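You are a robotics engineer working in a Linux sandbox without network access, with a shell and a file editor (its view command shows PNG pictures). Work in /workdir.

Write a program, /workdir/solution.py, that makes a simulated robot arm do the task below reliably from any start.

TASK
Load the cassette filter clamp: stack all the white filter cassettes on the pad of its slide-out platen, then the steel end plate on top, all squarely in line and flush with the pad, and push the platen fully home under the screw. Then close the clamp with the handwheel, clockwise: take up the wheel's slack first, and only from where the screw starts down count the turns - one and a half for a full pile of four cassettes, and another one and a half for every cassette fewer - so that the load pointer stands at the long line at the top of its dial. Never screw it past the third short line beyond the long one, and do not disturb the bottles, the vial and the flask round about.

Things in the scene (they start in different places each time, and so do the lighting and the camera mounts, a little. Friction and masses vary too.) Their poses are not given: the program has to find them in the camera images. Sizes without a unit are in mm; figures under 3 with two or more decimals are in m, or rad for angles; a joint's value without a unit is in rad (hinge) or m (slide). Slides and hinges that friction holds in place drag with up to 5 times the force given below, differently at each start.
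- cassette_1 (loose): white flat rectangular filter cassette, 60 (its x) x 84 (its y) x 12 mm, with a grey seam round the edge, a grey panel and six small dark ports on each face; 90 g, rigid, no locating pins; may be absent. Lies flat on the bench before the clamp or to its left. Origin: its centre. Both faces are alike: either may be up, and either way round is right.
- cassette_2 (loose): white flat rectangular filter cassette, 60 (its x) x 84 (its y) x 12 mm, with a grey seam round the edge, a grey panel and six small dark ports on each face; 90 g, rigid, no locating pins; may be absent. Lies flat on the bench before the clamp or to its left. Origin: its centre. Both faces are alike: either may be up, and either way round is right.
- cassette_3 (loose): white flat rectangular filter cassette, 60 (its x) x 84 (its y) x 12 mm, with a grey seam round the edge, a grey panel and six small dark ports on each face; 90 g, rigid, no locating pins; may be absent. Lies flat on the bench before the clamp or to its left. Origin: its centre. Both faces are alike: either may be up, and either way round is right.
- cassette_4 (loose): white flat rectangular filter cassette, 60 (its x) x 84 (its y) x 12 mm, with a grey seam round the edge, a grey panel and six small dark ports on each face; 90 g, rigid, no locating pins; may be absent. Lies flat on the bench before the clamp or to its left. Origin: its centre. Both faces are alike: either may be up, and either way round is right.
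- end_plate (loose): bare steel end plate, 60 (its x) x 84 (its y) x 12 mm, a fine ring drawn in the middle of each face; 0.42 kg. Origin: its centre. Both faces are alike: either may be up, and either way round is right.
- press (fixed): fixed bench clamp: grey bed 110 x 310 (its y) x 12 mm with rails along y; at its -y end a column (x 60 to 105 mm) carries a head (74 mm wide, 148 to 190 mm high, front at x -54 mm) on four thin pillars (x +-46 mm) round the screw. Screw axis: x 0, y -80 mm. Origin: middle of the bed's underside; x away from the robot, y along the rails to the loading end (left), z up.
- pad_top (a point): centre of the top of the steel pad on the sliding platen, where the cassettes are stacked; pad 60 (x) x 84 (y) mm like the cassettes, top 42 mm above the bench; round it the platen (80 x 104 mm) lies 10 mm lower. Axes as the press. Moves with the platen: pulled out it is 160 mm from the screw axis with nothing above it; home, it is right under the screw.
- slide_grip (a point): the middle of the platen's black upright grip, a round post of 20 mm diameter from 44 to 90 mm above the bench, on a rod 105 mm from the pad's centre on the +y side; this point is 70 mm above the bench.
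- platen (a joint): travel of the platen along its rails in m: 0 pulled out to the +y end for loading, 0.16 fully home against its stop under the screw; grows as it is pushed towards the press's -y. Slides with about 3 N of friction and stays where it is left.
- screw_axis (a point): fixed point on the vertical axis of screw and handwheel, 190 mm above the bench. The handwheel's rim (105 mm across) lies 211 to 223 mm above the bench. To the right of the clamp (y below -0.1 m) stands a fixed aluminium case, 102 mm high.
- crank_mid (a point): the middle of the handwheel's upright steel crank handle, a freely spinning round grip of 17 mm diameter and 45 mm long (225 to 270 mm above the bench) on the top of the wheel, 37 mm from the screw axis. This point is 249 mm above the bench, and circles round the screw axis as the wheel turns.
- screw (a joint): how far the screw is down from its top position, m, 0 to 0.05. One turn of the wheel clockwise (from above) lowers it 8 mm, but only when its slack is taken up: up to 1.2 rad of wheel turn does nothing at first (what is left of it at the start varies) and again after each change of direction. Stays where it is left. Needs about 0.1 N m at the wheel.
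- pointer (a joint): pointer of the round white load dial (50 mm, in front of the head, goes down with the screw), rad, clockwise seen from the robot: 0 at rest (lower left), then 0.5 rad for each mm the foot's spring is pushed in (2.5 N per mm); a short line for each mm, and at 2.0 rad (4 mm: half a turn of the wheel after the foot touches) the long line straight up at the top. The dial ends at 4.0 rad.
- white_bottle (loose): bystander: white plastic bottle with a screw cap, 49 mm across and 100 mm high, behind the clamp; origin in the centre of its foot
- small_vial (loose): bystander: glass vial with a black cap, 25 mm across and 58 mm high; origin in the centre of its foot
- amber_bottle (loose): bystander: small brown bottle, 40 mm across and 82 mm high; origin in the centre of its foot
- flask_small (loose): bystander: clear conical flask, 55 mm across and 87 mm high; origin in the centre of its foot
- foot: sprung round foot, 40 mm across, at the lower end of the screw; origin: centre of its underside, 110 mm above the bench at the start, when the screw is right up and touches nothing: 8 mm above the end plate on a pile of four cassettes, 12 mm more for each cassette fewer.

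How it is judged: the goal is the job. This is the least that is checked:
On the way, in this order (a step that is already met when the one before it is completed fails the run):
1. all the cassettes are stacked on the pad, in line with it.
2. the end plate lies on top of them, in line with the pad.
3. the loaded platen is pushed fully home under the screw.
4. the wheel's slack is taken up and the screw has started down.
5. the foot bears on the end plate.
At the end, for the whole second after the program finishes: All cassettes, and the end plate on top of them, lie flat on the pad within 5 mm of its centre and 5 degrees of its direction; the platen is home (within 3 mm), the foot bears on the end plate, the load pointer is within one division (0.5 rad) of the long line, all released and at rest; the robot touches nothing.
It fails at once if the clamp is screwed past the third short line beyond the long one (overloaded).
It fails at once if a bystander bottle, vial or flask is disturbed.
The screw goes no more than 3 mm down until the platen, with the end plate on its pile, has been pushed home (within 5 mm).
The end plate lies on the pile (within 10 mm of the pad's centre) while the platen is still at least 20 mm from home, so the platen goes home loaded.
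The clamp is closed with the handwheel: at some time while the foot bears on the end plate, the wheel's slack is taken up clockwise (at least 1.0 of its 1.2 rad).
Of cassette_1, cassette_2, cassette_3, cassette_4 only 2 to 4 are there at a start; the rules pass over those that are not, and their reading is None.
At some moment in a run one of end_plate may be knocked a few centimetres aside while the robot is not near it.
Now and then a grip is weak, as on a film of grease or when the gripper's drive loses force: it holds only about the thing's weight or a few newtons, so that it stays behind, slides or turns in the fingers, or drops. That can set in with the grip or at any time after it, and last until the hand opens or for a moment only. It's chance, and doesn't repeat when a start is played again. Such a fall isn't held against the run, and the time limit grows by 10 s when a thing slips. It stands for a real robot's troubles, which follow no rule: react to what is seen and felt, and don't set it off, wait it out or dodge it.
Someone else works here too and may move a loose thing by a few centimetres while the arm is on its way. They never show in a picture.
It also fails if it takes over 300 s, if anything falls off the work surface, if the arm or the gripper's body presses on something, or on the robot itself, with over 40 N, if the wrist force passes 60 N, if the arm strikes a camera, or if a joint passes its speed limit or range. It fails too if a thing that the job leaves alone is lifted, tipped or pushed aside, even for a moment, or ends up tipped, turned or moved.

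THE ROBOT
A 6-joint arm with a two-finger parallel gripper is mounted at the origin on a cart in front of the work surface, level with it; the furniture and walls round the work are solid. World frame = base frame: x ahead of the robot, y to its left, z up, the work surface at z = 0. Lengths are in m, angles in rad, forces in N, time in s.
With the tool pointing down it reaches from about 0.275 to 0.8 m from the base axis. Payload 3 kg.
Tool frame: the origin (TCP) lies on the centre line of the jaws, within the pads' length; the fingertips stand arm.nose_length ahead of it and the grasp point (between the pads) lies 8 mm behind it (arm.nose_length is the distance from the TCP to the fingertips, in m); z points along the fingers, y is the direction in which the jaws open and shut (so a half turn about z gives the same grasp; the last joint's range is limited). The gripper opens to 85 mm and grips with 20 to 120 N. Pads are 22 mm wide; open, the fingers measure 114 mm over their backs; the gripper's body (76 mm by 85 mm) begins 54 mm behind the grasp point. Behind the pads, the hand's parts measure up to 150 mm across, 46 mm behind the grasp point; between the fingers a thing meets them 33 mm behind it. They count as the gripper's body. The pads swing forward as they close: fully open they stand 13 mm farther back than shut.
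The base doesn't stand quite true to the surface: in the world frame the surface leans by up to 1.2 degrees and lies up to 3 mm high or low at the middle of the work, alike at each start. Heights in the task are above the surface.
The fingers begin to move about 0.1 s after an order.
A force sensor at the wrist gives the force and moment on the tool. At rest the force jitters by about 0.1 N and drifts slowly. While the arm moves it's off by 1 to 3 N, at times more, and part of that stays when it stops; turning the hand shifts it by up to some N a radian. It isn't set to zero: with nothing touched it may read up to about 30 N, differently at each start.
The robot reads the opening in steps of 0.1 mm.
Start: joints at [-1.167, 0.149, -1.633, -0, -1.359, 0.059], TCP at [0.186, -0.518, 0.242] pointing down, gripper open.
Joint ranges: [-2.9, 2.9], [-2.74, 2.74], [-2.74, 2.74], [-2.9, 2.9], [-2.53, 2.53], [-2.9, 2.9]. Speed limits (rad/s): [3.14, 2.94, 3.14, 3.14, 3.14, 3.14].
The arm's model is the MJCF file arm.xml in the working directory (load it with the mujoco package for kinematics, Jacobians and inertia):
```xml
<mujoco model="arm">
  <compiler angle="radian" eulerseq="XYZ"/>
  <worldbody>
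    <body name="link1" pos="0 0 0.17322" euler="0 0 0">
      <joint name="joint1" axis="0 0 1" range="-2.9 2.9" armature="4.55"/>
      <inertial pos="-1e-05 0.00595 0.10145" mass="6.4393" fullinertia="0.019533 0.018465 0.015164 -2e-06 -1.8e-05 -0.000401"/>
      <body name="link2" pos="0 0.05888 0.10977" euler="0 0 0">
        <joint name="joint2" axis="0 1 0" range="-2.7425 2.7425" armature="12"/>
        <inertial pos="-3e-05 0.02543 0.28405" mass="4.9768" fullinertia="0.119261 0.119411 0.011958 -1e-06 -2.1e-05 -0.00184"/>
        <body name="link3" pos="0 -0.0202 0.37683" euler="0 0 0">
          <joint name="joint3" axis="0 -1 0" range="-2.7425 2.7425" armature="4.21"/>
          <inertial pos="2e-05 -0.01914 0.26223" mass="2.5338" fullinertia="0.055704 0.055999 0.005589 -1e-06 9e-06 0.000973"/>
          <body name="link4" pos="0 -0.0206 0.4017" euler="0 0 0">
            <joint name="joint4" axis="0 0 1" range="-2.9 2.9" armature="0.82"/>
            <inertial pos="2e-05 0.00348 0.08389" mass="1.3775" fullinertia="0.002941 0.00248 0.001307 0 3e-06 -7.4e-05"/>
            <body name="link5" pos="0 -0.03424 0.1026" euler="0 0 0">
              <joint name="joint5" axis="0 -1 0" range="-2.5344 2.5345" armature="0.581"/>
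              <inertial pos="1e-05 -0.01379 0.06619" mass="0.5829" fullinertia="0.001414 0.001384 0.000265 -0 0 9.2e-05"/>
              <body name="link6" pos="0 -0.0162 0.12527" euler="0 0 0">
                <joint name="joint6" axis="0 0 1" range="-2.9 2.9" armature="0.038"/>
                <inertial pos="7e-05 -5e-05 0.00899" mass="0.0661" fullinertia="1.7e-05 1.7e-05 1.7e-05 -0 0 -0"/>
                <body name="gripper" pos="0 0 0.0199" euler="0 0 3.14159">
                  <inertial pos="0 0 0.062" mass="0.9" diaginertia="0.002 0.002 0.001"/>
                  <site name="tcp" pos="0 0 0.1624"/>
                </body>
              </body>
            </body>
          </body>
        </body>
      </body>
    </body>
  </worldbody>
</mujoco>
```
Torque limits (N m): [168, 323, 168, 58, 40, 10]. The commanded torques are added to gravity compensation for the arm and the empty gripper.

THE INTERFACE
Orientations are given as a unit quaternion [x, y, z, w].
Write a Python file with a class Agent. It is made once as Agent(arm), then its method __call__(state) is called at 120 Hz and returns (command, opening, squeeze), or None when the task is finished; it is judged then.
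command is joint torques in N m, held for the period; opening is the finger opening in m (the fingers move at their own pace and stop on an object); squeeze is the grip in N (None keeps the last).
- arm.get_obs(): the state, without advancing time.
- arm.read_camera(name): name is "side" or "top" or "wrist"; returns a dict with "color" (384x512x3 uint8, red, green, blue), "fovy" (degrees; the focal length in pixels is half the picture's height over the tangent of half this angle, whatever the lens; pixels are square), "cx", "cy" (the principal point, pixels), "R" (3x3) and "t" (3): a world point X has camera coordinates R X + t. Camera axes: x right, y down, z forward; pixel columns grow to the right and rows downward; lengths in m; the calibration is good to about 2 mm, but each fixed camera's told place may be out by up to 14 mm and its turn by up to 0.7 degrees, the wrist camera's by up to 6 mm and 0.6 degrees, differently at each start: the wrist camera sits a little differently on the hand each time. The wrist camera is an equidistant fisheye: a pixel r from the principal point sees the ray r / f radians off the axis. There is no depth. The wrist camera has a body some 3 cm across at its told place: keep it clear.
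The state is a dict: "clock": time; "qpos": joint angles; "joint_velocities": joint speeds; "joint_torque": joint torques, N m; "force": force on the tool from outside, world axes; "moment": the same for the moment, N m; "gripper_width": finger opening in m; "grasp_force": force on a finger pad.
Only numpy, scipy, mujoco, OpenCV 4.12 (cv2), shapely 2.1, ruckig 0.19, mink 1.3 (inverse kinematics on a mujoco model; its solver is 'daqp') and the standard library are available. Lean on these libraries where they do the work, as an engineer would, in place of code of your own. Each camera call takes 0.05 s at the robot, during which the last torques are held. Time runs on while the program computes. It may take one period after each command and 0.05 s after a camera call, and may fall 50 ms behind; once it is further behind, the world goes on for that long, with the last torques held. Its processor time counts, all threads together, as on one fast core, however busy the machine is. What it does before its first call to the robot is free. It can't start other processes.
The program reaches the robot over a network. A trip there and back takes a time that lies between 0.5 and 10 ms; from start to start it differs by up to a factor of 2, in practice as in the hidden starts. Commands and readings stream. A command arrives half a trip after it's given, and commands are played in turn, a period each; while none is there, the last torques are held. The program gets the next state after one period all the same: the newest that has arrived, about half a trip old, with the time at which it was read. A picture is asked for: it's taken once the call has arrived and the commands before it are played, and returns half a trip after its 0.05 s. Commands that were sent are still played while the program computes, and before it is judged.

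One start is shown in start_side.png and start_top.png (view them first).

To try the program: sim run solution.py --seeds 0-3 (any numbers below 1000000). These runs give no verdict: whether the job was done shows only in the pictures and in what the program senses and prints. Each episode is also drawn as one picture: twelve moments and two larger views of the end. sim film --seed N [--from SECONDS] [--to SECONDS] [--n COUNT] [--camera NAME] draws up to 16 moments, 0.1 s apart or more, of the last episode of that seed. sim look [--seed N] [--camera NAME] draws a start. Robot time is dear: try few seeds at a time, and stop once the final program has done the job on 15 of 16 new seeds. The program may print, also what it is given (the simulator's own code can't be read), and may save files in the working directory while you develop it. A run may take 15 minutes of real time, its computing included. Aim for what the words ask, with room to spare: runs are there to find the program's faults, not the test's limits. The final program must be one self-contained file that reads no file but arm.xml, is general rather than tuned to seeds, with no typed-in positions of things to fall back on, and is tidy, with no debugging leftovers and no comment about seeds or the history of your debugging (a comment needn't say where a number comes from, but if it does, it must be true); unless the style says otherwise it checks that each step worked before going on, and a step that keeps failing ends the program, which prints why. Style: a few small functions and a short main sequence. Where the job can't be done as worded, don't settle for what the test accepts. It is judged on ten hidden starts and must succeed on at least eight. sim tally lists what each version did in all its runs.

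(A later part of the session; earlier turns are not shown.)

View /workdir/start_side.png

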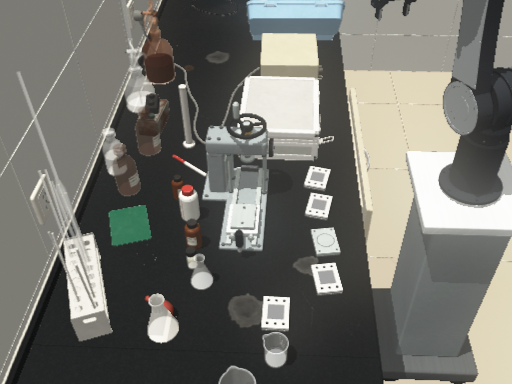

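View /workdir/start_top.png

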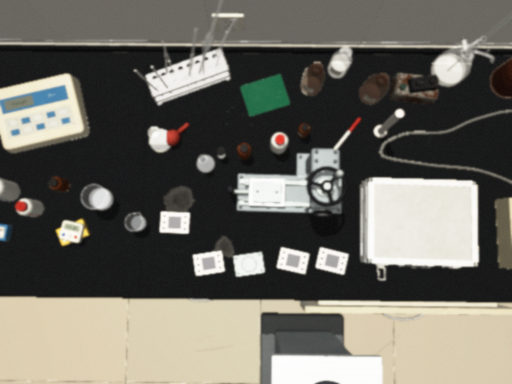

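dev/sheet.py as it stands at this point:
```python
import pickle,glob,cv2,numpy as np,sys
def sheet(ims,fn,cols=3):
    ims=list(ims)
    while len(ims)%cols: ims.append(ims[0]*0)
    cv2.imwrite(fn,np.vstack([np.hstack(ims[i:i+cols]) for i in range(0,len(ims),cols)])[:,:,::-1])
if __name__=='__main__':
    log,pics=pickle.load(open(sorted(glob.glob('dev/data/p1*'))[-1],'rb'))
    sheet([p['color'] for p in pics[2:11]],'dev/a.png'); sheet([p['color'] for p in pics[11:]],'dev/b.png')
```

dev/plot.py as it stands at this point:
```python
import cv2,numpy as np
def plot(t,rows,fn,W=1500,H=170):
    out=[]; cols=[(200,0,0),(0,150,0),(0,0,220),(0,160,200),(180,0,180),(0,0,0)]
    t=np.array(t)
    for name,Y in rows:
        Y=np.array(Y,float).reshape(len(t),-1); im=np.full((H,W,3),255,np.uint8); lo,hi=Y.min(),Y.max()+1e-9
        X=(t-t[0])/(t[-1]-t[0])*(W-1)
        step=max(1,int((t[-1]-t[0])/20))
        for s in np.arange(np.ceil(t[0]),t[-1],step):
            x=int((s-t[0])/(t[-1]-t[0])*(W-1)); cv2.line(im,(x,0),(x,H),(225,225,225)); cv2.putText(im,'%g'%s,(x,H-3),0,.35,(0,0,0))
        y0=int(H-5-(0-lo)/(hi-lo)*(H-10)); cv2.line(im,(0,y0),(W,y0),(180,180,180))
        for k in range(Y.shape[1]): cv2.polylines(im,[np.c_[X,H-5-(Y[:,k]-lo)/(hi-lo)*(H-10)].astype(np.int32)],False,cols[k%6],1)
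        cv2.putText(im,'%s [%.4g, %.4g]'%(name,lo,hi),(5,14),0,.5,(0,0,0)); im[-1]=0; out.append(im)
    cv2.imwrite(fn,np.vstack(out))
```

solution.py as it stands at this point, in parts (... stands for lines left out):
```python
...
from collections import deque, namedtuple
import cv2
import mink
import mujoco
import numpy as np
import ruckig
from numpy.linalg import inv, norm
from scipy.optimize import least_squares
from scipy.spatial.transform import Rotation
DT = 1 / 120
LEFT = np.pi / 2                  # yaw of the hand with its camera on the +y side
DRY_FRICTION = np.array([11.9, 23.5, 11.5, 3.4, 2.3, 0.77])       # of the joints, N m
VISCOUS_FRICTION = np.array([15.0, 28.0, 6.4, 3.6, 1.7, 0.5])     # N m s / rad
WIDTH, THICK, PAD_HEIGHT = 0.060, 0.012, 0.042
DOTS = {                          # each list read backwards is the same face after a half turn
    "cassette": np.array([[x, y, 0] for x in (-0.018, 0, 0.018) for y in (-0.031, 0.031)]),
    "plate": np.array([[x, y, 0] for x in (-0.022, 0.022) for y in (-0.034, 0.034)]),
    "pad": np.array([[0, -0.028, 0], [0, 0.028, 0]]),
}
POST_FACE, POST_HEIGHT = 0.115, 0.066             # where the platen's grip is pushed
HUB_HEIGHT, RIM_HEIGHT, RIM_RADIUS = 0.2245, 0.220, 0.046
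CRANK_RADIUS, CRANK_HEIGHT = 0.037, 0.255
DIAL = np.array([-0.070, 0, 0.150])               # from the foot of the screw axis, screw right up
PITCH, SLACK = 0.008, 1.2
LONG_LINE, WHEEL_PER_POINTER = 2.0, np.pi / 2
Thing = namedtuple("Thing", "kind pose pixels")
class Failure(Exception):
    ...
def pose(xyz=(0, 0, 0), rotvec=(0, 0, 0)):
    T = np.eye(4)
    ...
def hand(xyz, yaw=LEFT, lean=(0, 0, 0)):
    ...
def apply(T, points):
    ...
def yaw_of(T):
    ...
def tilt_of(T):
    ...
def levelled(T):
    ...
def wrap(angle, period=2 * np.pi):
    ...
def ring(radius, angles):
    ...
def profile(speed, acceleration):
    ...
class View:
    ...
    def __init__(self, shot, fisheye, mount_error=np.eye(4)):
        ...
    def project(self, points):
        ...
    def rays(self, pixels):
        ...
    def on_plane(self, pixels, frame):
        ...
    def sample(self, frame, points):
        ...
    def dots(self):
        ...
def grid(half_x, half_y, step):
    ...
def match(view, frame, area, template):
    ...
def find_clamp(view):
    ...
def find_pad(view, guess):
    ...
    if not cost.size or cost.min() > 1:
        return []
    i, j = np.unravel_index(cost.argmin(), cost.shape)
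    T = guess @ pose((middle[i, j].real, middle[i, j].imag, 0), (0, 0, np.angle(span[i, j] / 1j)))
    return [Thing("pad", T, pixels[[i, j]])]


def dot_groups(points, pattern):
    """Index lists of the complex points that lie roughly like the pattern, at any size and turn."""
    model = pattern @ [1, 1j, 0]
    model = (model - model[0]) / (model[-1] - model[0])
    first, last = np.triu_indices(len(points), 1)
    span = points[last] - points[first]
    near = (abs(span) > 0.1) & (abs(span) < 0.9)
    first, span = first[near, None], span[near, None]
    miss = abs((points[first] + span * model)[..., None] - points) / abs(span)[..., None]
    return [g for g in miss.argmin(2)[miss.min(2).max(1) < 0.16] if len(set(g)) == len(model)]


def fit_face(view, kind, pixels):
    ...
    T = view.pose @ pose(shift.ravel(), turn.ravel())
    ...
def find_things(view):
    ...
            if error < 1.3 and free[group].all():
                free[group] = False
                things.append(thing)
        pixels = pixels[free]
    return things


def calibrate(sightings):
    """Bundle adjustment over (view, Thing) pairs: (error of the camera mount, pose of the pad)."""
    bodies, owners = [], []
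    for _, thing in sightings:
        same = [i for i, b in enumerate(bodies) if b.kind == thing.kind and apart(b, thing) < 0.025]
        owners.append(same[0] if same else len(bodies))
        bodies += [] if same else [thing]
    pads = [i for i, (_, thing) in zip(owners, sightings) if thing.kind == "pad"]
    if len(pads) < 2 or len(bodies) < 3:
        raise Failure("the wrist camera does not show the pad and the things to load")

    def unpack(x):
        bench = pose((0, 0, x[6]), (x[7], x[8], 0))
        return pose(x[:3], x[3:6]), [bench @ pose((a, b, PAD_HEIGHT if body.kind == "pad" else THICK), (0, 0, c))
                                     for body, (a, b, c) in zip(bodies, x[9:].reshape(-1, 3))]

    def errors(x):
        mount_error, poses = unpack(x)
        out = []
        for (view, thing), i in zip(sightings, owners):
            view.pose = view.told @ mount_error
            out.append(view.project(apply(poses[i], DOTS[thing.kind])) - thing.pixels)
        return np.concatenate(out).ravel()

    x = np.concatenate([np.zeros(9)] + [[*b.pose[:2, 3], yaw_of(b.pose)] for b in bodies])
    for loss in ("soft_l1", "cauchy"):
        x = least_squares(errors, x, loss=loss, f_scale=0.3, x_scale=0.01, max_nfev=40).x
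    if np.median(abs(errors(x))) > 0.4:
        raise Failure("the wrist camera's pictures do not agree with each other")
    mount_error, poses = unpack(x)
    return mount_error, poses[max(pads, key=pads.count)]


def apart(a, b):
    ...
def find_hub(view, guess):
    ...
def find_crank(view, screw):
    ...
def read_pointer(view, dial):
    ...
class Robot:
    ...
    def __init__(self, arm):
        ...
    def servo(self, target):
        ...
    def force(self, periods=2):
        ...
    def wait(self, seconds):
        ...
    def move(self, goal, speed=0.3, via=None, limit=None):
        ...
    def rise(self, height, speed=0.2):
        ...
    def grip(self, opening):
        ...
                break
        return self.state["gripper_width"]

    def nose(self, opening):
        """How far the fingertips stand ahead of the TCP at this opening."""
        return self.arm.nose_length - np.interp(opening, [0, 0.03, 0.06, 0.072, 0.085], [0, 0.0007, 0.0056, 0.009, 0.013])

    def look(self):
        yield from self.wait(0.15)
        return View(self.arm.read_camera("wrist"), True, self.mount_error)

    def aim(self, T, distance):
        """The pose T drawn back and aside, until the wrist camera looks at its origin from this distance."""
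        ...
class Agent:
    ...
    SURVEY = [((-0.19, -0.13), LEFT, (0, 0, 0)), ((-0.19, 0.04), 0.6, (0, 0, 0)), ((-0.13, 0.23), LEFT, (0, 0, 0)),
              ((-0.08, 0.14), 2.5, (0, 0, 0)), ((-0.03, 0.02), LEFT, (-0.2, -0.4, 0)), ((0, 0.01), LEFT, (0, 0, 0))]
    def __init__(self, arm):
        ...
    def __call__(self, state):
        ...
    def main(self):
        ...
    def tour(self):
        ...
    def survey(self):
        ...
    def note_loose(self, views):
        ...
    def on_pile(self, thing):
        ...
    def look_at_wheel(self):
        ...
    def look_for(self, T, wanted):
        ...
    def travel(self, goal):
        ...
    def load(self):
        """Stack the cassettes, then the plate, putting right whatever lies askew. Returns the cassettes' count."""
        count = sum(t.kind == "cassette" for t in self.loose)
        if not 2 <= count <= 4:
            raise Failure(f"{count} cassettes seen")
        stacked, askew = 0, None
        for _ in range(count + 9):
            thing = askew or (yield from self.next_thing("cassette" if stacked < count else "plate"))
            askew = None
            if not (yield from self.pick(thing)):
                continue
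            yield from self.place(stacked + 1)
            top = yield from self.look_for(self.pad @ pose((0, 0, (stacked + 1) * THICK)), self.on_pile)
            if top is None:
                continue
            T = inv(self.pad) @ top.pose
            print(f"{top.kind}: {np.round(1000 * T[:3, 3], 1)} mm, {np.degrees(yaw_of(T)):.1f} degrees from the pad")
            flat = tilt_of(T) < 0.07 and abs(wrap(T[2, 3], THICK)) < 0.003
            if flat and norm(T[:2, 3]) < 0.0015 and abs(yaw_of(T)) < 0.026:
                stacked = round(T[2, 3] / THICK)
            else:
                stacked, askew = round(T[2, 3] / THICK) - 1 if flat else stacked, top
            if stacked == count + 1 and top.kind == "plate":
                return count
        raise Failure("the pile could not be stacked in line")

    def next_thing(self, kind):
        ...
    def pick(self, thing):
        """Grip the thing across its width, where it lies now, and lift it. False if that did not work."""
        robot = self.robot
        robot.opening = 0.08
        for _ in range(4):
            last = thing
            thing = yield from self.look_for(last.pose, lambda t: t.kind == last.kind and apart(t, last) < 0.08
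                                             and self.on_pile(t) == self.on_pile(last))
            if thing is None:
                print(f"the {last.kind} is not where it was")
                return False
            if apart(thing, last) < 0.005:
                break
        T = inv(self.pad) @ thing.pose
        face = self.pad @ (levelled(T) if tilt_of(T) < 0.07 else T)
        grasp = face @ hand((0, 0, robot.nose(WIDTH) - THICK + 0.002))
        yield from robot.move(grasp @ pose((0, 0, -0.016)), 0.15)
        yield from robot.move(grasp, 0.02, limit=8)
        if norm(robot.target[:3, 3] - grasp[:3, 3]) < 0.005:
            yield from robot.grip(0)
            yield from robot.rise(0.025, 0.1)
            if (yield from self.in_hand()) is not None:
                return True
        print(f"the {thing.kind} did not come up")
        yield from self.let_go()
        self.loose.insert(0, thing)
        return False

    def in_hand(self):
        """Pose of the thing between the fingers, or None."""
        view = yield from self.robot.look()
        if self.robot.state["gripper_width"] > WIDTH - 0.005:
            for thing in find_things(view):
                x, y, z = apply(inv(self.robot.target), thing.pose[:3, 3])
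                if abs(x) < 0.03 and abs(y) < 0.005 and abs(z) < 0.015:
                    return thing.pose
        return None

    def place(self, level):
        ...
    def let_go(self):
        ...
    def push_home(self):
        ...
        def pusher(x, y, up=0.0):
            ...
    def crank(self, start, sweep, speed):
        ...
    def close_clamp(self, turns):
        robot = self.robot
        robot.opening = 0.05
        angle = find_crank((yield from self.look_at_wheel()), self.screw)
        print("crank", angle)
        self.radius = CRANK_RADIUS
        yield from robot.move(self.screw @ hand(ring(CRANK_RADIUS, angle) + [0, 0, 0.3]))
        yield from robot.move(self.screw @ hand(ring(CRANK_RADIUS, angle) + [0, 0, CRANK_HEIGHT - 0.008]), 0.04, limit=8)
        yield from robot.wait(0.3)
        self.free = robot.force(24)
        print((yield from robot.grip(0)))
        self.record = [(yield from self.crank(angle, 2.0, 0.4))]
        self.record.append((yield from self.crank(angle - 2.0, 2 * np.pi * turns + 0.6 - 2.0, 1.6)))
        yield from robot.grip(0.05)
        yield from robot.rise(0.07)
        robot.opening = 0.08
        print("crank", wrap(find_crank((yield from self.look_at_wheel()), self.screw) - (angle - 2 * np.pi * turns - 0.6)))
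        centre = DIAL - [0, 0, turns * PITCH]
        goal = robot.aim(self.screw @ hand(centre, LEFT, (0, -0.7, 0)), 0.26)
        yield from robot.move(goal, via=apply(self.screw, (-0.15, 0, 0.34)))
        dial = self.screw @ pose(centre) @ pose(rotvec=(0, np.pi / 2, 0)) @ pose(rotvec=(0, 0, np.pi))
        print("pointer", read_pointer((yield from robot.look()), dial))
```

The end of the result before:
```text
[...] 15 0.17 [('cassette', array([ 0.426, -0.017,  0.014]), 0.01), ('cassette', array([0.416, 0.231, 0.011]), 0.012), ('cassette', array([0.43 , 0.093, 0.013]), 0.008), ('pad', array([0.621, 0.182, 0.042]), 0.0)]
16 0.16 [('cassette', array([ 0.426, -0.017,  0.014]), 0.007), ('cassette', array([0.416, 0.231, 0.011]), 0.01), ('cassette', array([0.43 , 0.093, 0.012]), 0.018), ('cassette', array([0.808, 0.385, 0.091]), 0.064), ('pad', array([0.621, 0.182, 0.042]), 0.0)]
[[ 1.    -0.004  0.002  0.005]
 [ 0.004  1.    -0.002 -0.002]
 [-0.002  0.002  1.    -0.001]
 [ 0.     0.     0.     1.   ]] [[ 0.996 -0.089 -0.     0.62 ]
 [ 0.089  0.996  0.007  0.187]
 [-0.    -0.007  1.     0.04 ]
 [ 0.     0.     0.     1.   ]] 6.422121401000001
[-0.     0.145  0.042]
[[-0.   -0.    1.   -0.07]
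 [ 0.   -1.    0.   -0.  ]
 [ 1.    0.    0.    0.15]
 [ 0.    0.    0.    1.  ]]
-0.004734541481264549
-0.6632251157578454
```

```bash
cd /workdir; cat > dev/go.sh <<'E'
cat solution.py dev/hook.py $2 > dev/run.py; sim run dev/run.py --seeds $1
E
time sh dev/go.sh 1
```

```text
seed 1: ran (108.83 s, 1.28 s of it while the program computed)
  peaks (forces smoothed over 0.04 s; joint_speed as a share of its limit): {'wrist_N': 42.86, 'joint_speed': 0.63}; upsets: ['end_plate knocked at 42.6 s']
  printed:
    the cassette did not come up
    cassette: [ 0.1  0.1 11.8] mm, 0.0 degrees from the pad
    cassette: [ 0.2  0.1 24.1] mm, -0.0 degrees from the pad
    cassette: [ 0.2 -0.  36. ] mm, 0.0 degrees from the pad
    the cassette did not come up
    cassette: [ 0.   0.3 47.7] mm, 0.0 degrees from the pad
    it slipped on the way
    plate: [-2.4 -0.8 59.8] mm, 0.2 degrees from the pad
    the plate did not come up
    it slipped on the way
    plate: [-1.8 -1.3 59.6] mm, 0.0 degrees from the pad
    the plate did not come up
    it slipped on the way
    plate: [-1.  -2.2 60. ] mm, -0.5 degrees from the pad
    it slipped on the way
    plate: [ 0.3 -1.5 59.7] mm, -0.4 degrees from the pad
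    the plate did not come up
    Stopped: the pile could not be stacked in line
    dev/data/r_17992199862.pkl fric [1.01 1.04 1.04 1.07 0.99 1.03] mount [ 4.7 -2.1 -0.7]
    pad [0.6195 0.1873 0.0403] [-0.0002  0.0068] in screw [ -0.  144.8  42. ]
seed 1 drawn, picture: /workdir/pics/film_3_1.png
1 run

real	2m51.190s
user	0m0.036s
sys	0m0.004s
```

```bash
cd /workdir; cat > dev/an.py <<'E'
import sys;sys.path[:0]=['dev','.']
from solution import *
import pickle,glob,time
from sheet import sheet
from plot import plot
np.set_printoptions(suppress=True,precision=3,linewidth=150)
def load(fn=-1):
    fs=sorted(glob.glob('dev/data/r_*'))
    return pickle.load(open(fs[fn] if isinstance(fn,int) else [f for f in fs if fn in f][0],'rb'))
m=mujoco.MjModel.from_xml_path('arm.xml');d=mujoco.MjData(m)
def fk(q): d.qpos[:]=q;mujoco.mj_kinematics(m,d);return d.site_xpos[0].copy()
def curves(D,t0=0,t1=999,fn='dev/b.png'):
    L=[l for l in D['log'] if t0<l['clock']<t1];G=lambda k:np.array([l[k] for l in L])
    P=np.array([fk(q) for q in G('qpos')]);Pd=np.array([fk(q) for q in G('qd')-2.5*DT*G('vd')])
    plot(G('clock'),[('p-pad',P-D['pad'][:3,3]),('err mm',(P-Pd)*1e3),('F',G('force')-np.median(G('force'),0)),('M',G('moment')),('w',np.c_[G('gripper_width'),G('open')]),('gf',G('grasp_force'))],fn)
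def pics(D,idx,fn='dev/a.png',cols=4):
    ims=[]
    for i in idx:
        p=D['pics'][i];im=p['color'].copy();v=View(p,True,D['mount'])
        for x,y in v.dots(): cv2.circle(im,(int(x+.5),int(y+.5)),6,(255,0,0))
        for t in find_things(v):
            for x,y in t.pixels: cv2.circle(im,(int(x+.5),int(y+.5)),8,(0,255,0))
            T=inv(p['target'])@t.pose;print(i,t.kind,T[:3,3]*1e3,round(tilt_of(T),3))
        cv2.putText(im,'%d t=%.1f'%(i,p['clock']),(5,20),0,.6,(255,0,255),2);ims.append(im)
    sheet(ims,fn,cols)
E
python -c "
import sys;sys.path.insert(0,'dev')
from an import *
D=load();print([round(p['clock'],1) for p in D['pics']]);curves(D,15,75);pics(D,[1,2,3,4,5,6,7,8,9,10,11,12,-8,-7,-6,-5])"
```

View /workdir/dev/a.png

View /workdir/dev/b.png

```text
[0.0, 3.7, 5.2, 6.6, 8.0, 9.4, 10.6, 14.0, 17.6, 20.4, 22.4, 25.2, 27.3, 30.5, 32.6, 35.4, 37.5, 40.6, 42.7, 45.5, 47.6, 50.8, 53.6, 56.4, 58.4, 61.2, 64.0, 67.2, 69.3, 70.2, 73.0, 75.0, 76.8, 77.2, 80.0, 81.7, 82.2, 85.0, 85.6, 87.4, 87.8, 90.6, 92.2, 95.0, 95.6, 97.4, 97.8, 100.6, 101.2, 102.9, 103.3, 106.1]
1 cassette [151.084   0.492 208.036] 0.003
1 cassette [-97.386 -15.945 206.541] 0.012
1 cassette [ 12.066   0.323 207.462] 0.016
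2 cassette [-21.288  -5.583 207.018] 0.02
2 plate [ 46.983 -92.31  207.984] 0.049
3 cassette [-19.852  84.222 208.346] 0.008
3 plate [-98.326 -51.832 208.751] 0.008
4 cassette [  3.685  97.545 209.778] 0.006
4 cassette [-129.417 -348.905  206.458] 0.006
4 cassette [ -77.071 -251.673  207.411] 0.008
4 cassette [   5.991 -140.4    209.051] 0.014
4 plate [ 66.112 -46.831 209.246] 0.02
5 cassette [  -5.367 -146.744  140.959] 0.442
5 plate [ 103.195 -137.074  124.672] 0.405
6 cassette [  11.086 -189.415  207.832] 0.005
6 plate [ 121.676 -181.903  209.006] 0.016
7 cassette [  41.425 -213.878  309.295] 0.004
7 cassette [ 151.067 -198.553  307.762] 0.009
8 cassette [-0.057  0.019 65.171] 0.003
10 cassette [ 0.058 -0.199 64.678] 0.003
11 cassette [-0.538 -0.142 -2.876] 0.006
12 cassette [-0.151 -0.05  -3.421] 0.003
-7 plate [-2.17  -1.034 65.014] 0.001
-6 plate [-0.029 -0.017 65.133] 0.001
-5 plate [-1.597 -0.928 -0.036] 0.053
```

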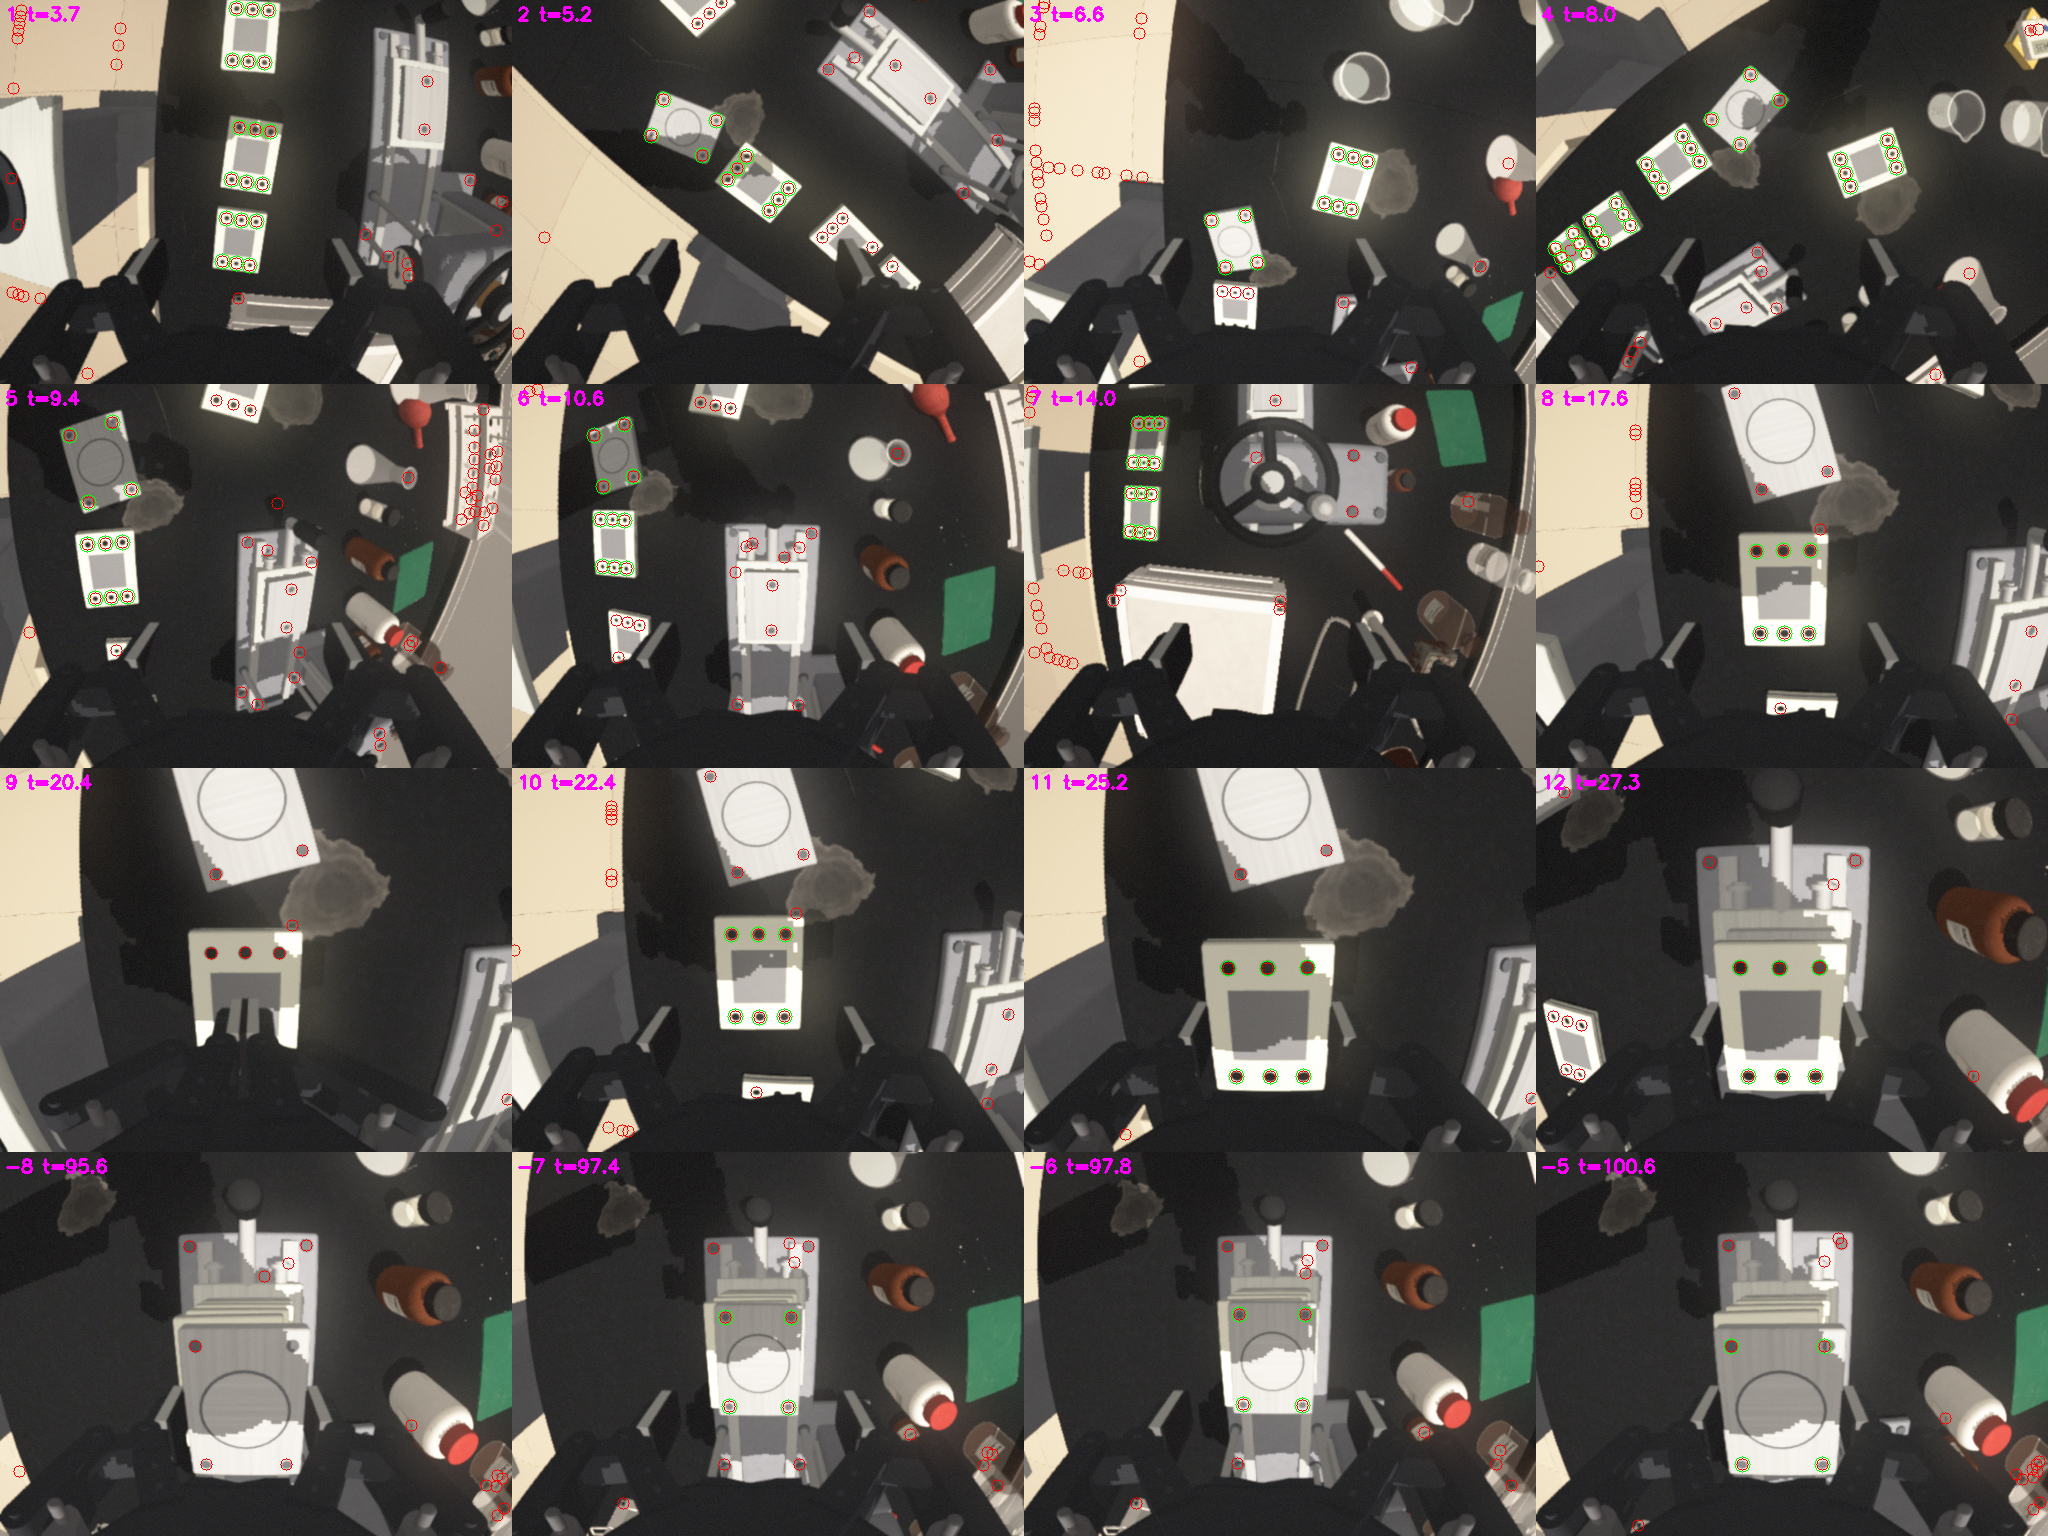

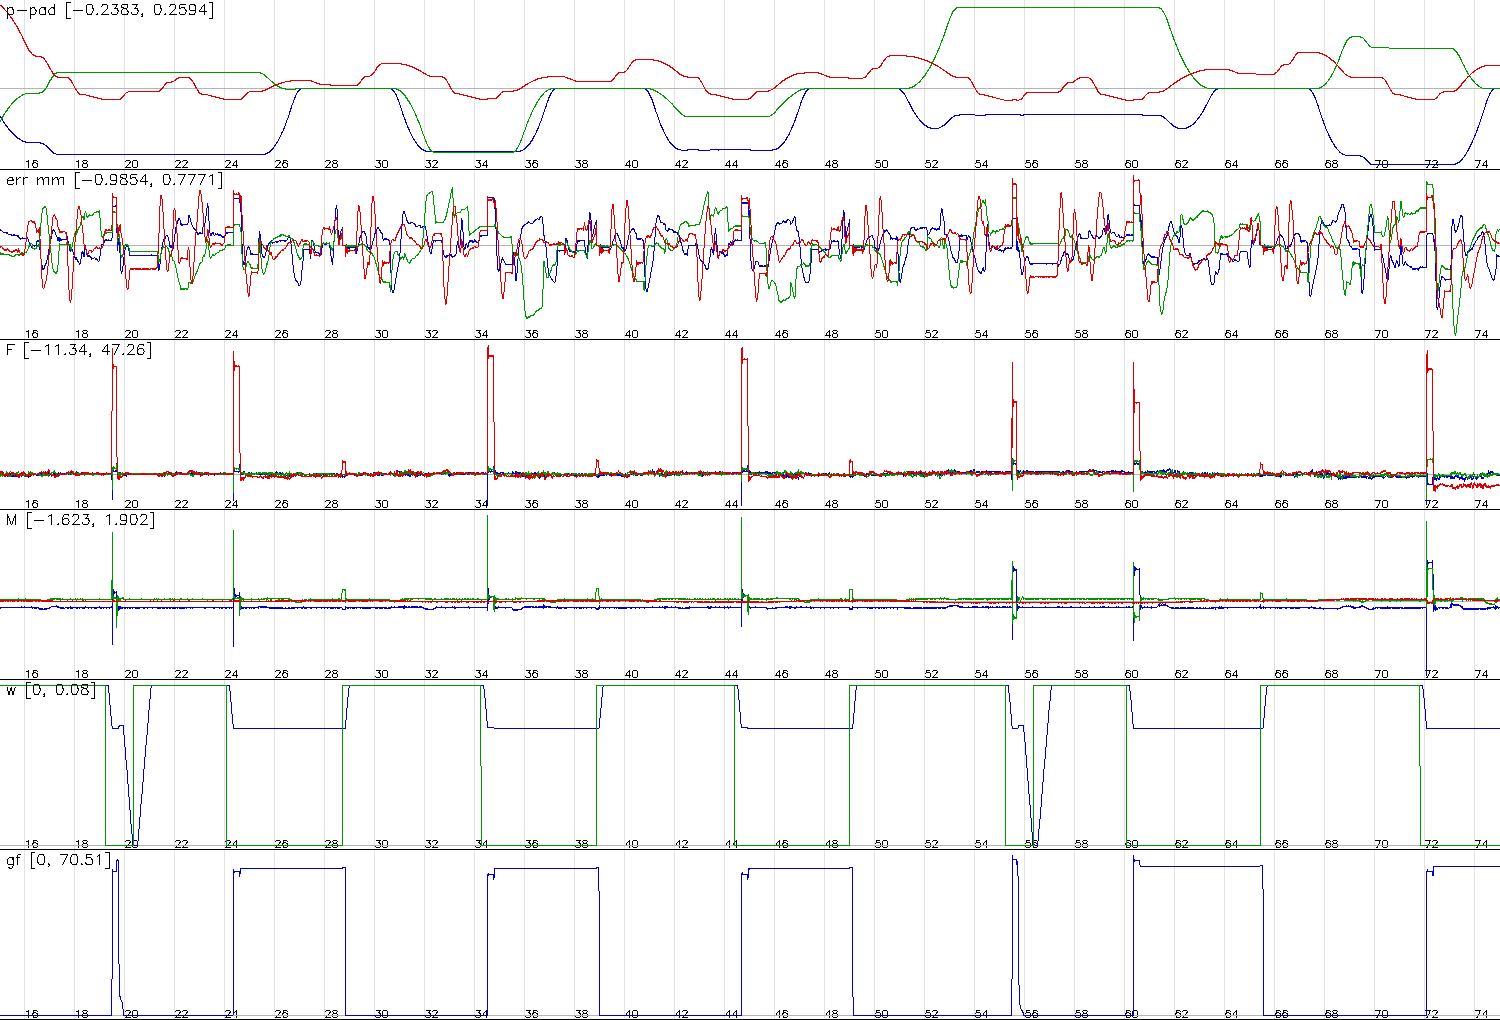

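```bash
cd /workdir; python -c "
import sys;sys.path.insert(0,'dev')
from an import *
D=load()
for t0,t1 in [(19.3,20.0),(24.15,24.8)]:
  L=[l for l in D['log'] if t0<l['clock']<t1]
  for l in L[::2]: print('%.3f w %.1f gf %.1f z %.2f'%(l['clock'],l['gripper_width']*1e3,l['grasp_force'],1e3*apply(inv(D['pad']),fk(l['qpos']))[2]+42),(l['force']-L[0]['force']).round(1))
  print()
"; sim film --seed 1 --from 19.2 --to 20.2 --n 6 --camera wrist
```

```text
19.308 w 79.9 gf 0.0 z 7.41 [0. 0. 0.]
19.325 w 79.9 gf 0.0 z 7.41 [-0.2  0.1 -0.1]
19.342 w 79.5 gf 0.0 z 7.41 [-0.2  0.3 -0.2]
19.358 w 77.6 gf 0.0 z 7.41 [-0.2  0.2 -0.3]
19.375 w 75.4 gf 0.0 z 7.41 [-0.2  0.  -0.2]
19.392 w 73.2 gf 0.0 z 7.41 [-0.1  0.2 -0.1]
19.408 w 70.9 gf 0.0 z 7.41 [-0.1  0.3 -0.1]
19.425 w 68.7 gf 0.0 z 7.41 [-0.1  0.2 -0. ]
19.442 w 66.3 gf 0.0 z 7.41 [-0.1  0.3 -0.2]
19.458 w 63.9 gf 0.0 z 7.41 [-0.   0.2 -0. ]
19.475 w 61.5 gf 0.0 z 7.41 [-0.1  0.3 -0.1]
19.492 w 59.1 gf 32.0 z 7.51 [-4.9 -0.2 45.6]
19.508 w 58.4 gf 63.1 z 7.79 [ 1.3  1.4 35.2]
19.525 w 58.4 gf 63.2 z 7.78 [ 0.6  2.7 37.4]
19.542 w 58.4 gf 63.4 z 7.77 [ 0.7  1.9 39.8]
19.558 w 58.4 gf 63.4 z 7.77 [ 0.8  2.3 39. ]
19.575 w 58.4 gf 63.4 z 7.77 [ 0.8  2.5 39.2]
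19.592 w 58.4 gf 63.4 z 7.77 [ 0.8  2.2 39.1]
19.608 w 58.4 gf 63.4 z 7.77 [ 0.7  2.4 39.2]
19.625 w 58.4 gf 63.4 z 7.77 [ 0.7  2.2 39.1]
19.642 w 58.4 gf 63.4 z 7.77 [ 0.8  2.1 39.3]
19.658 w 58.4 gf 63.4 z 7.77 [ 0.7  2.2 39.3]
19.675 w 58.4 gf 63.4 z 7.77 [ 0.7  2.4 39.2]
19.692 w 58.2 gf 68.5 z 7.35 [-1.5 -0.4  5.2]
19.708 w 58.2 gf 68.1 z 7.37 [-1.  -0.9 -1.5]
19.725 w 58.2 gf 68.1 z 7.46 [ 0.7  1.4 -0. ]
19.742 w 58.2 gf 68.0 z 7.41 [-1.2 -0.6 -2.3]
19.758 w 59.2 gf 30.0 z 7.58 [ 0.2  0.1 -0.8]
19.775 w 59.4 gf 22.1 z 7.82 [ 0.3  0.3 -1.3]
19.792 w 59.8 gf 9.7 z 8.15 [-0.3 -0.5 -2.1]
19.808 w 59.8 gf 8.1 z 8.70 [ 0.5 -0.2 -1.3]
19.825 w 59.8 gf 7.7 z 9.37 [ 0.2  0.  -1.4]
19.842 w 59.8 gf 7.0 z 10.23 [ 0.1 -0.2 -1.4]
19.858 w 59.8 gf 6.6 z 11.24 [-0.4 -0.1 -1.7]
19.875 w 59.8 gf 6.1 z 12.44 [ 0.   0.2 -1.4]
19.892 w 59.8 gf 5.4 z 13.76 [-0.3  0.7 -1.1]
19.908 w 59.8 gf 4.5 z 15.18 [-0.2  0.3 -0.9]
19.925 w 59.8 gf 3.2 z 16.67 [-0.4 -0.  -1.2]
19.942 w 59.5 gf 1.5 z 18.21 [-0.5  0.2 -0.5]
19.958 w 57.1 gf 0.0 z 19.78 [-0.2  0.5 -0.1]
19.975 w 54.7 gf 0.0 z 21.33 [-0.7  0.1 -0.2]
19.992 w 52.2 gf 0.0 z 22.86 [-0.4  0.  -0.1]

24.158 w 79.9 gf 0.0 z 7.76 [0. 0. 0.]
24.175 w 79.9 gf 0.0 z 7.76 [0.1 0.  0.2]
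24.192 w 79.5 gf 0.0 z 7.76 [ 0.1  0.1 -0. ]
24.208 w 77.6 gf 0.0 z 7.76 [ 0.   0.1 -0.2]
24.225 w 75.4 gf 0.0 z 7.76 [ 0.1  0.2 -0.1]
24.242 w 73.2 gf 0.0 z 7.76 [0. 0. 0.]
24.258 w 70.9 gf 0.0 z 7.76 [ 0.1  0.1 -0.1]
24.275 w 68.7 gf 0.0 z 7.76 [0.1 0.1 0.1]
24.292 w 66.3 gf 0.0 z 7.76 [-0. -0. -0.]
24.308 w 63.9 gf 0.0 z 7.76 [ 0.1  0.1 -0.1]
24.325 w 61.5 gf 0.0 z 7.76 [0.1 0.4 0.1]
24.342 w 59.1 gf 31.4 z 7.87 [-2.8 -1.  44.5]
24.358 w 58.4 gf 62.8 z 8.14 [ 1.6  0.6 35. ]
24.375 w 58.4 gf 62.9 z 8.13 [ 0.9  2.5 37.9]
24.392 w 58.4 gf 63.2 z 8.13 [ 0.9  1.7 40.1]
24.408 w 58.4 gf 63.1 z 8.13 [ 1.   1.9 39.3]
24.425 w 58.4 gf 63.1 z 8.13 [ 1.   1.9 39.3]
24.442 w 58.4 gf 63.1 z 8.13 [ 1.1  1.9 39.3]
24.458 w 58.4 gf 63.1 z 8.13 [ 0.8  2.  39.5]
24.475 w 58.4 gf 63.1 z 8.13 [ 1.   1.8 39.4]
24.492 w 58.4 gf 63.1 z 8.13 [ 1.1  2.  39.4]
24.508 w 58.4 gf 63.1 z 8.13 [ 1.1  2.  39.4]
24.525 w 58.4 gf 63.1 z 8.13 [ 1.1  2.  39.3]
24.542 w 58.4 gf 63.1 z 8.13 [ 1.   1.9 39.4]
24.558 w 58.4 gf 63.1 z 8.13 [ 0.9  2.  39.5]
24.575 w 58.4 gf 63.1 z 8.13 [ 0.9  1.8 39.4]
24.592 w 58.4 gf 62.4 z 8.16 [ 1.7  2.  31.9]
24.608 w 58.4 gf 61.2 z 8.26 [ 3.6  1.9 11.9]
24.625 w 58.2 gf 64.5 z 8.43 [-0.6  0.1 -2.2]
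24.642 w 58.2 gf 64.4 z 8.82 [ 0.1  0.3 -2. ]
24.658 w 58.2 gf 64.4 z 9.34 [ 0.6  0.6 -1.3]
24.675 w 58.2 gf 64.4 z 9.92 [-0.2  0.2 -2.5]
24.692 w 58.2 gf 64.4 z 10.74 [ 0.4  0.4 -1.7]
24.708 w 58.2 gf 64.4 z 11.70 [-0.2  0.5 -1.9]
24.725 w 58.2 gf 64.4 z 12.83 [ 0.4  0.3 -1.6]
24.742 w 58.2 gf 64.4 z 14.11 [ 0.7  0.4 -1.9]
24.758 w 58.2 gf 64.4 z 15.49 [ 0.8  0.5 -2.1]
24.775 w 58.2 gf 64.4 z 16.95 [ 1.   0.2 -1.8]
24.792 w 58.2 gf 64.4 z 18.47 [ 0.6  0.2 -1.5]

picture: /workdir/pics/part_0_1.png
```

```bash
cd /workdir; python - <<'E'
s=open('solution.py').read()
a=s.index("def dot_groups");b=s.index("def calibrate")
s=s[:a]+'''def dot_groups(points, pattern, depths):
    """Yield (indices, complete pattern) where complex points on a plane 1 m below the camera lie roughly like
    the pattern at one of these depths. One dot may be lost in a shadow's edge: its index is -1."""
    first, last = np.triu_indices(len(points), 1)
    design = np.c_[pattern[:, :2], np.ones(len(pattern))]
    model, seen = pattern @ [1, 1j, 0], set()
    for corner in model[:2]:
        scale = (points[last] - points[first]) / (-2 * corner)
        near = (abs(scale) * depths[0] < 1.1) & (abs(scale) * depths[1] > 0.8)
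        expected = points[first[near], None] + scale[near, None] * (model - corner)
        miss = abs(expected[..., None] - points) / abs(scale[near, None, None])
        for tolerance, lost in ((0.012, 0), (0.002, 1)):
            groups = np.where(miss.min(2) < tolerance, miss.argmin(2), -1)
            for g in groups[(groups < 0).sum(1) == lost]:
                if len(set(g)) == len(g) and frozenset(g) not in seen:
                    seen.add(frozenset(g))
                    filled = design @ np.linalg.lstsq(design[g >= 0], points[g[g >= 0]], rcond=None)[0]
                    yield g, np.where(g < 0, filled, points[g])


def fit_face(view, kind, pixels):
    """(pixel error, Thing) for a face with its dots at these pixels; the error is infinite if it looks wrong."""
    rays = np.ascontiguousarray(view.rays(pixels)[:, :2])
    _, turn, shift = cv2.solvePnP(DOTS[kind], rays, np.eye(3), None, flags=cv2.SOLVEPNP_SQPNP)
    turn, shift = cv2.solvePnPRefineLM(DOTS[kind], rays, np.eye(3), None, turn, shift)
    T = view.pose @ pose(shift.ravel(), turn.ravel())
    error = norm(view.project(apply(T, DOTS[kind])) - pixels, axis=1).max()
    if error > 1.3 or T[2, 2] < 0.6 or not -0.02 < T[2, 3] < 0.15:
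        return np.inf, None
    margins = view.sample(T, [[x, y, 0] for x in (-0.025, 0.025) for y in np.linspace(-0.024, 0.024, 9)])
    right = np.sort(margins)[1] > max(0.35 * margins.max(), 45)
    if kind == "plate":
        inner, line, outer = view.sample(T, ring(np.array([[0.019], [0.022], [0.025]]), np.arange(36) * np.pi / 18))
        right &= np.mean(line < np.minimum(inner, outer) - 3) > 0.45
    if abs(yaw_of(T) + 0.4) > np.pi / 2:          # of its two directions, the one the last joint can follow
        T, pixels = T @ pose(rotvec=(0, 0, np.pi)), pixels[::-1]
    return error if right else np.inf, Thing(kind, T, pixels)


def find_things(view):
    """All cassettes and end plates whose upper face is in view."""
    plane = pose(view.pose[:3, 3] - [0, 0, 1])
    points, things = view.on_plane(view.dots(), plane), []
    points = points[abs(points) < 1.4]
    for kind in ("cassette", "plate"):
        if len(points) < len(DOTS[kind]) - 1:
            continue
        fits = []
        for group, dots in dot_groups(points, DOTS[kind], view.pose[2, 3] - np.array([0.13, 0.0])):
            error, thing = fit_face(view, kind, view.project(apply(plane, ring(abs(dots), np.angle(dots)))))
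            fits.append((error + 0.6 * (group < 0).sum(), thing, group[group >= 0]))
        free = np.ones(len(points), bool)
        for error, thing, group in sorted(fits, key=lambda f: f[0]):
            if error < np.inf and free[group].all():
                free[group] = False
                things.append(thing)
        points = points[free]
    return things


'''+s[b:]
s=s.replace('''            yield from robot.grip(0)
            yield from robot.rise(0.025, 0.1)
''','''            robot.squeeze = 20.0          # gently at first: the closing pads push the thing down
            yield from robot.grip(0)
            yield from robot.rise(0.002)
            robot.squeeze = 60.0
            yield from robot.rise(0.023, 0.1)
''')
s=s.replace('''        """Pose of the thing between the fingers, or None."""
        view = yield from self.robot.look()
        if self.robot.state["gripper_width"] > WIDTH - 0.005:
            for thing in find_things(view):
                x, y, z = apply(inv(self.robot.target), thing.pose[:3, 3])
                if abs(x) < 0.03 and abs(y) < 0.005 and abs(z) < 0.015:
                    return thing.pose
        return None
''','''        """Pose of the thing between the fingers, as seen, or else as gripped. None if they hold nothing."""
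        robot = self.robot
        things = find_things((yield from robot.look()))
        if robot.state["gripper_width"] < WIDTH - 0.005:
            return None
        gripped = robot.target @ inv(robot.grasp())
        return next((t.pose for t in things if norm(t.pose[:3, 3] - gripped[:3, 3]) < 0.02), gripped)
''')
s=s.replace("grasp = face @ hand((0, 0, robot.nose(WIDTH) - THICK + 0.002))","grasp = face @ robot.grasp()")
s=s.replace('''    def look(self):''','''    def grasp(self):
        """Tool pose on a flat thing's upper face, with the fingertips 2 mm short of its underside."""
        return hand((0, 0, self.nose(WIDTH) - THICK + 0.002))

    def look(self):''')
s=s.replace("tilt_of(T) < 0.07","tilt_of(T) < 0.12")
open('solution.py','w').write(s)
E
python -c "
import sys;sys.path.insert(0,'dev')
from an import *
D=load()
for i,p in enumerate(D['pics'][1:]):
    t=time.process_time();th=find_things(View(p,True,D['mount']));print(i+1,round(time.process_time()-t,2),[(a.kind[0],(1e3*apply(inv(D['pad']),a.pose[:3,3])).round(1).tolist(),round(float(tilt_of(a.pose)),2)) for a in th])
"; sh dev/go.sh 8
```

```text
1 0.07 [('c', [-200.7, 68.1, -30.0], 0.0), ('c', [-213.3, -180.6, -30.2], 0.01), ('c', [-198.7, -70.9, -30.4], 0.02)]
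2 0.07 [('c', [-200.4, 68.3, -29.0], 0.02), ('p', [-194.7, 178.5, -29.2], 0.05)]
3 0.07 [('c', [-59.9, 259.4, -29.0], 0.01), ('p', [-194.7, 178.8, -30.0], 0.01)]
4 0.09 [('c', [-59.5, 259.1, -30.4], 0.01), ('c', [-213.3, -180.6, -30.1], 0.01), ('c', [-198.7, -71.1, -30.3], 0.01), ('c', [-200.8, 67.7, -31.0], 0.01), ('p', [-194.7, 178.8, -30.5], 0.02)]
5 0.08 [('c', [-200.7, 68.1, -30.1], 0.01), ('p', [-194.8, 178.4, -30.8], 0.09)]
6 0.08 [('c', [-200.6, 68.1, -29.8], 0.01), ('p', [-194.8, 178.8, -30.2], 0.02)]
7 0.08 [('c', [-213.9, -180.6, -31.3], 0.0), ('c', [-198.6, -70.9, -29.8], 0.02)]
8 0.1 [('c', [-200.7, 68.1, -30.2], 0.01), ('p', [-194.7, 178.6, -28.8], 0.03)]
9 0.08 []
10 0.08 [('c', [-200.8, 68.1, -29.8], 0.01), ('p', [-194.6, 178.6, -29.2], 0.02)]
11 0.07 [('c', [-201.0, 67.4, -6.6], 0.01)]
12 0.06 [('c', [-0.1, -0.2, 27.4], 0.01)]
13 0.07 [('c', [0.1, 0.1, 11.8], 0.01)]
14 0.07 [('c', [-213.2, -180.5, -30.0], 0.01)]
15 0.06 [('c', [-213.5, -181.1, -6.6], 0.01)]
16 0.07 [('c', [-0.0, -0.2, 39.7], 0.01)]
17 0.06 [('c', [-198.5, -70.8, -29.8], 0.01), ('c', [0.2, 0.1, 24.1], 0.01)]
18 0.06 [('c', [-198.6, -70.8, -29.9], 0.0)]
19 0.06 [('c', [-199.0, -71.5, -6.6], 0.01)]
20 0.06 [('c', [-0.0, -0.3, 51.7], 0.01)]
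21 0.07 [('c', [0.2, -0.0, 36.0], 0.0), ('p', [-225.6, 145.9, -29.9], 0.01)]
22 0.06 [('c', [-59.7, 259.0, -30.2], 0.01)]
23 0.06 []
24 0.06 [('c', [-59.9, 259.2, -30.2], 0.01)]
25 0.07 [('c', [-60.2, 258.6, -6.8], 0.01)]
26 0.06 [('c', [-0.1, -0.0, 63.7], 0.01)]
27 0.07 [('c', [0.0, 0.3, 47.7], 0.01), ('p', [-225.8, 145.9, -30.2], 0.0)]
28 0.06 [('p', [-225.6, 146.5, -29.8], 0.04)]
29 0.06 [('p', [-225.5, 145.9, -29.9], 0.01)]
30 0.06 [('p', [-225.8, 145.0, -6.3], 0.01)]
31 0.06 [('p', [-0.0, -0.2, 75.9], 0.01)]
32 0.07 [('p', [-2.4, -0.8, 59.8], 0.01)]
33 0.06 [('p', [-2.4, -0.7, 59.8], 0.01)]
34 0.07 [('p', [-2.5, -0.9, 83.7], 0.0)]
35 0.07 [('p', [-8.5, -2.5, 59.7], 0.01)]
36 0.07 [('p', [-8.5, -2.5, 59.7], 0.01)]
37 0.07 [('p', [-9.3, -4.1, 80.6], 0.06)]
38 0.07 [('p', [-0.0, -0.2, 76.3], 0.0)]
39 0.07 [('p', [-1.8, -1.3, 59.6], 0.01)]
40 0.07 [('p', [-1.8, -1.2, 59.9], 0.01)]
41 0.07 [('p', [-1.9, -1.3, 83.8], 0.01)]
42 0.06 [('p', [-5.3, -3.1, 59.8], 0.01)]
43 0.07 [('p', [-6.1, -4.6, 81.1], 0.04)]
44 0.07 [('p', [0.1, -0.9, 76.0], 0.01)]
45 0.07 [('p', [-1.0, -2.2, 60.0], 0.01)]
46 0.08 [('p', [-1.1, -2.2, 59.9], 0.01)]
47 0.08 [('p', [-2.0, -4.0, 80.3], 0.06)]
48 0.08 [('p', [0.1, -0.6, 76.1], 0.01)]
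49 0.08 [('p', [0.3, -1.5, 59.7], 0.01)]
50 0.07 [('p', [0.3, -1.5, 59.8], 0.01)]
51 0.07 []
seed 8: ran (97.72 s, 1.17 s of it while the program computed)
  peaks (forces smoothed over 0.04 s; joint_speed as a share of its limit): {'wrist_N': 25.63, 'joint_speed': 0.63}; upsets: ['cassette_1 was moved 16 mm at 16.4 s', 'end_plate knocked at 29.2 s']
  printed:
    cassette: [ 0.1  0.1 11.9] mm, -0.1 degrees from the pad
    cassette: [ 0.2 -0.  24. ] mm, 0.0 degrees from the pad
    cassette: [ 0.2 -0.1 35.9] mm, -0.0 degrees from the pad
    plate: [-0.1  0.  47.8] mm, 0.1 degrees from the pad
    push True [-0.00236949 -0.00013009  0.00119936] 12.910912794355905
    []
    crank -0.6894050545377604
    0.015651
    crank -0.01086523819801144
    pointer 2.006482689434645
    dev/data/r_17992202365.pkl fric [1.   0.92 1.02 1.07 1.04 1.01] mount [ 3.1 -1.6 -0. ]
    pad [0.6167 0.1894 0.0402] [-0.0001  0.0067] in screw [  0.  144.8  42. ]
seed 8 drawn, picture: /workdir/pics/film_4_8.png
1 run
```

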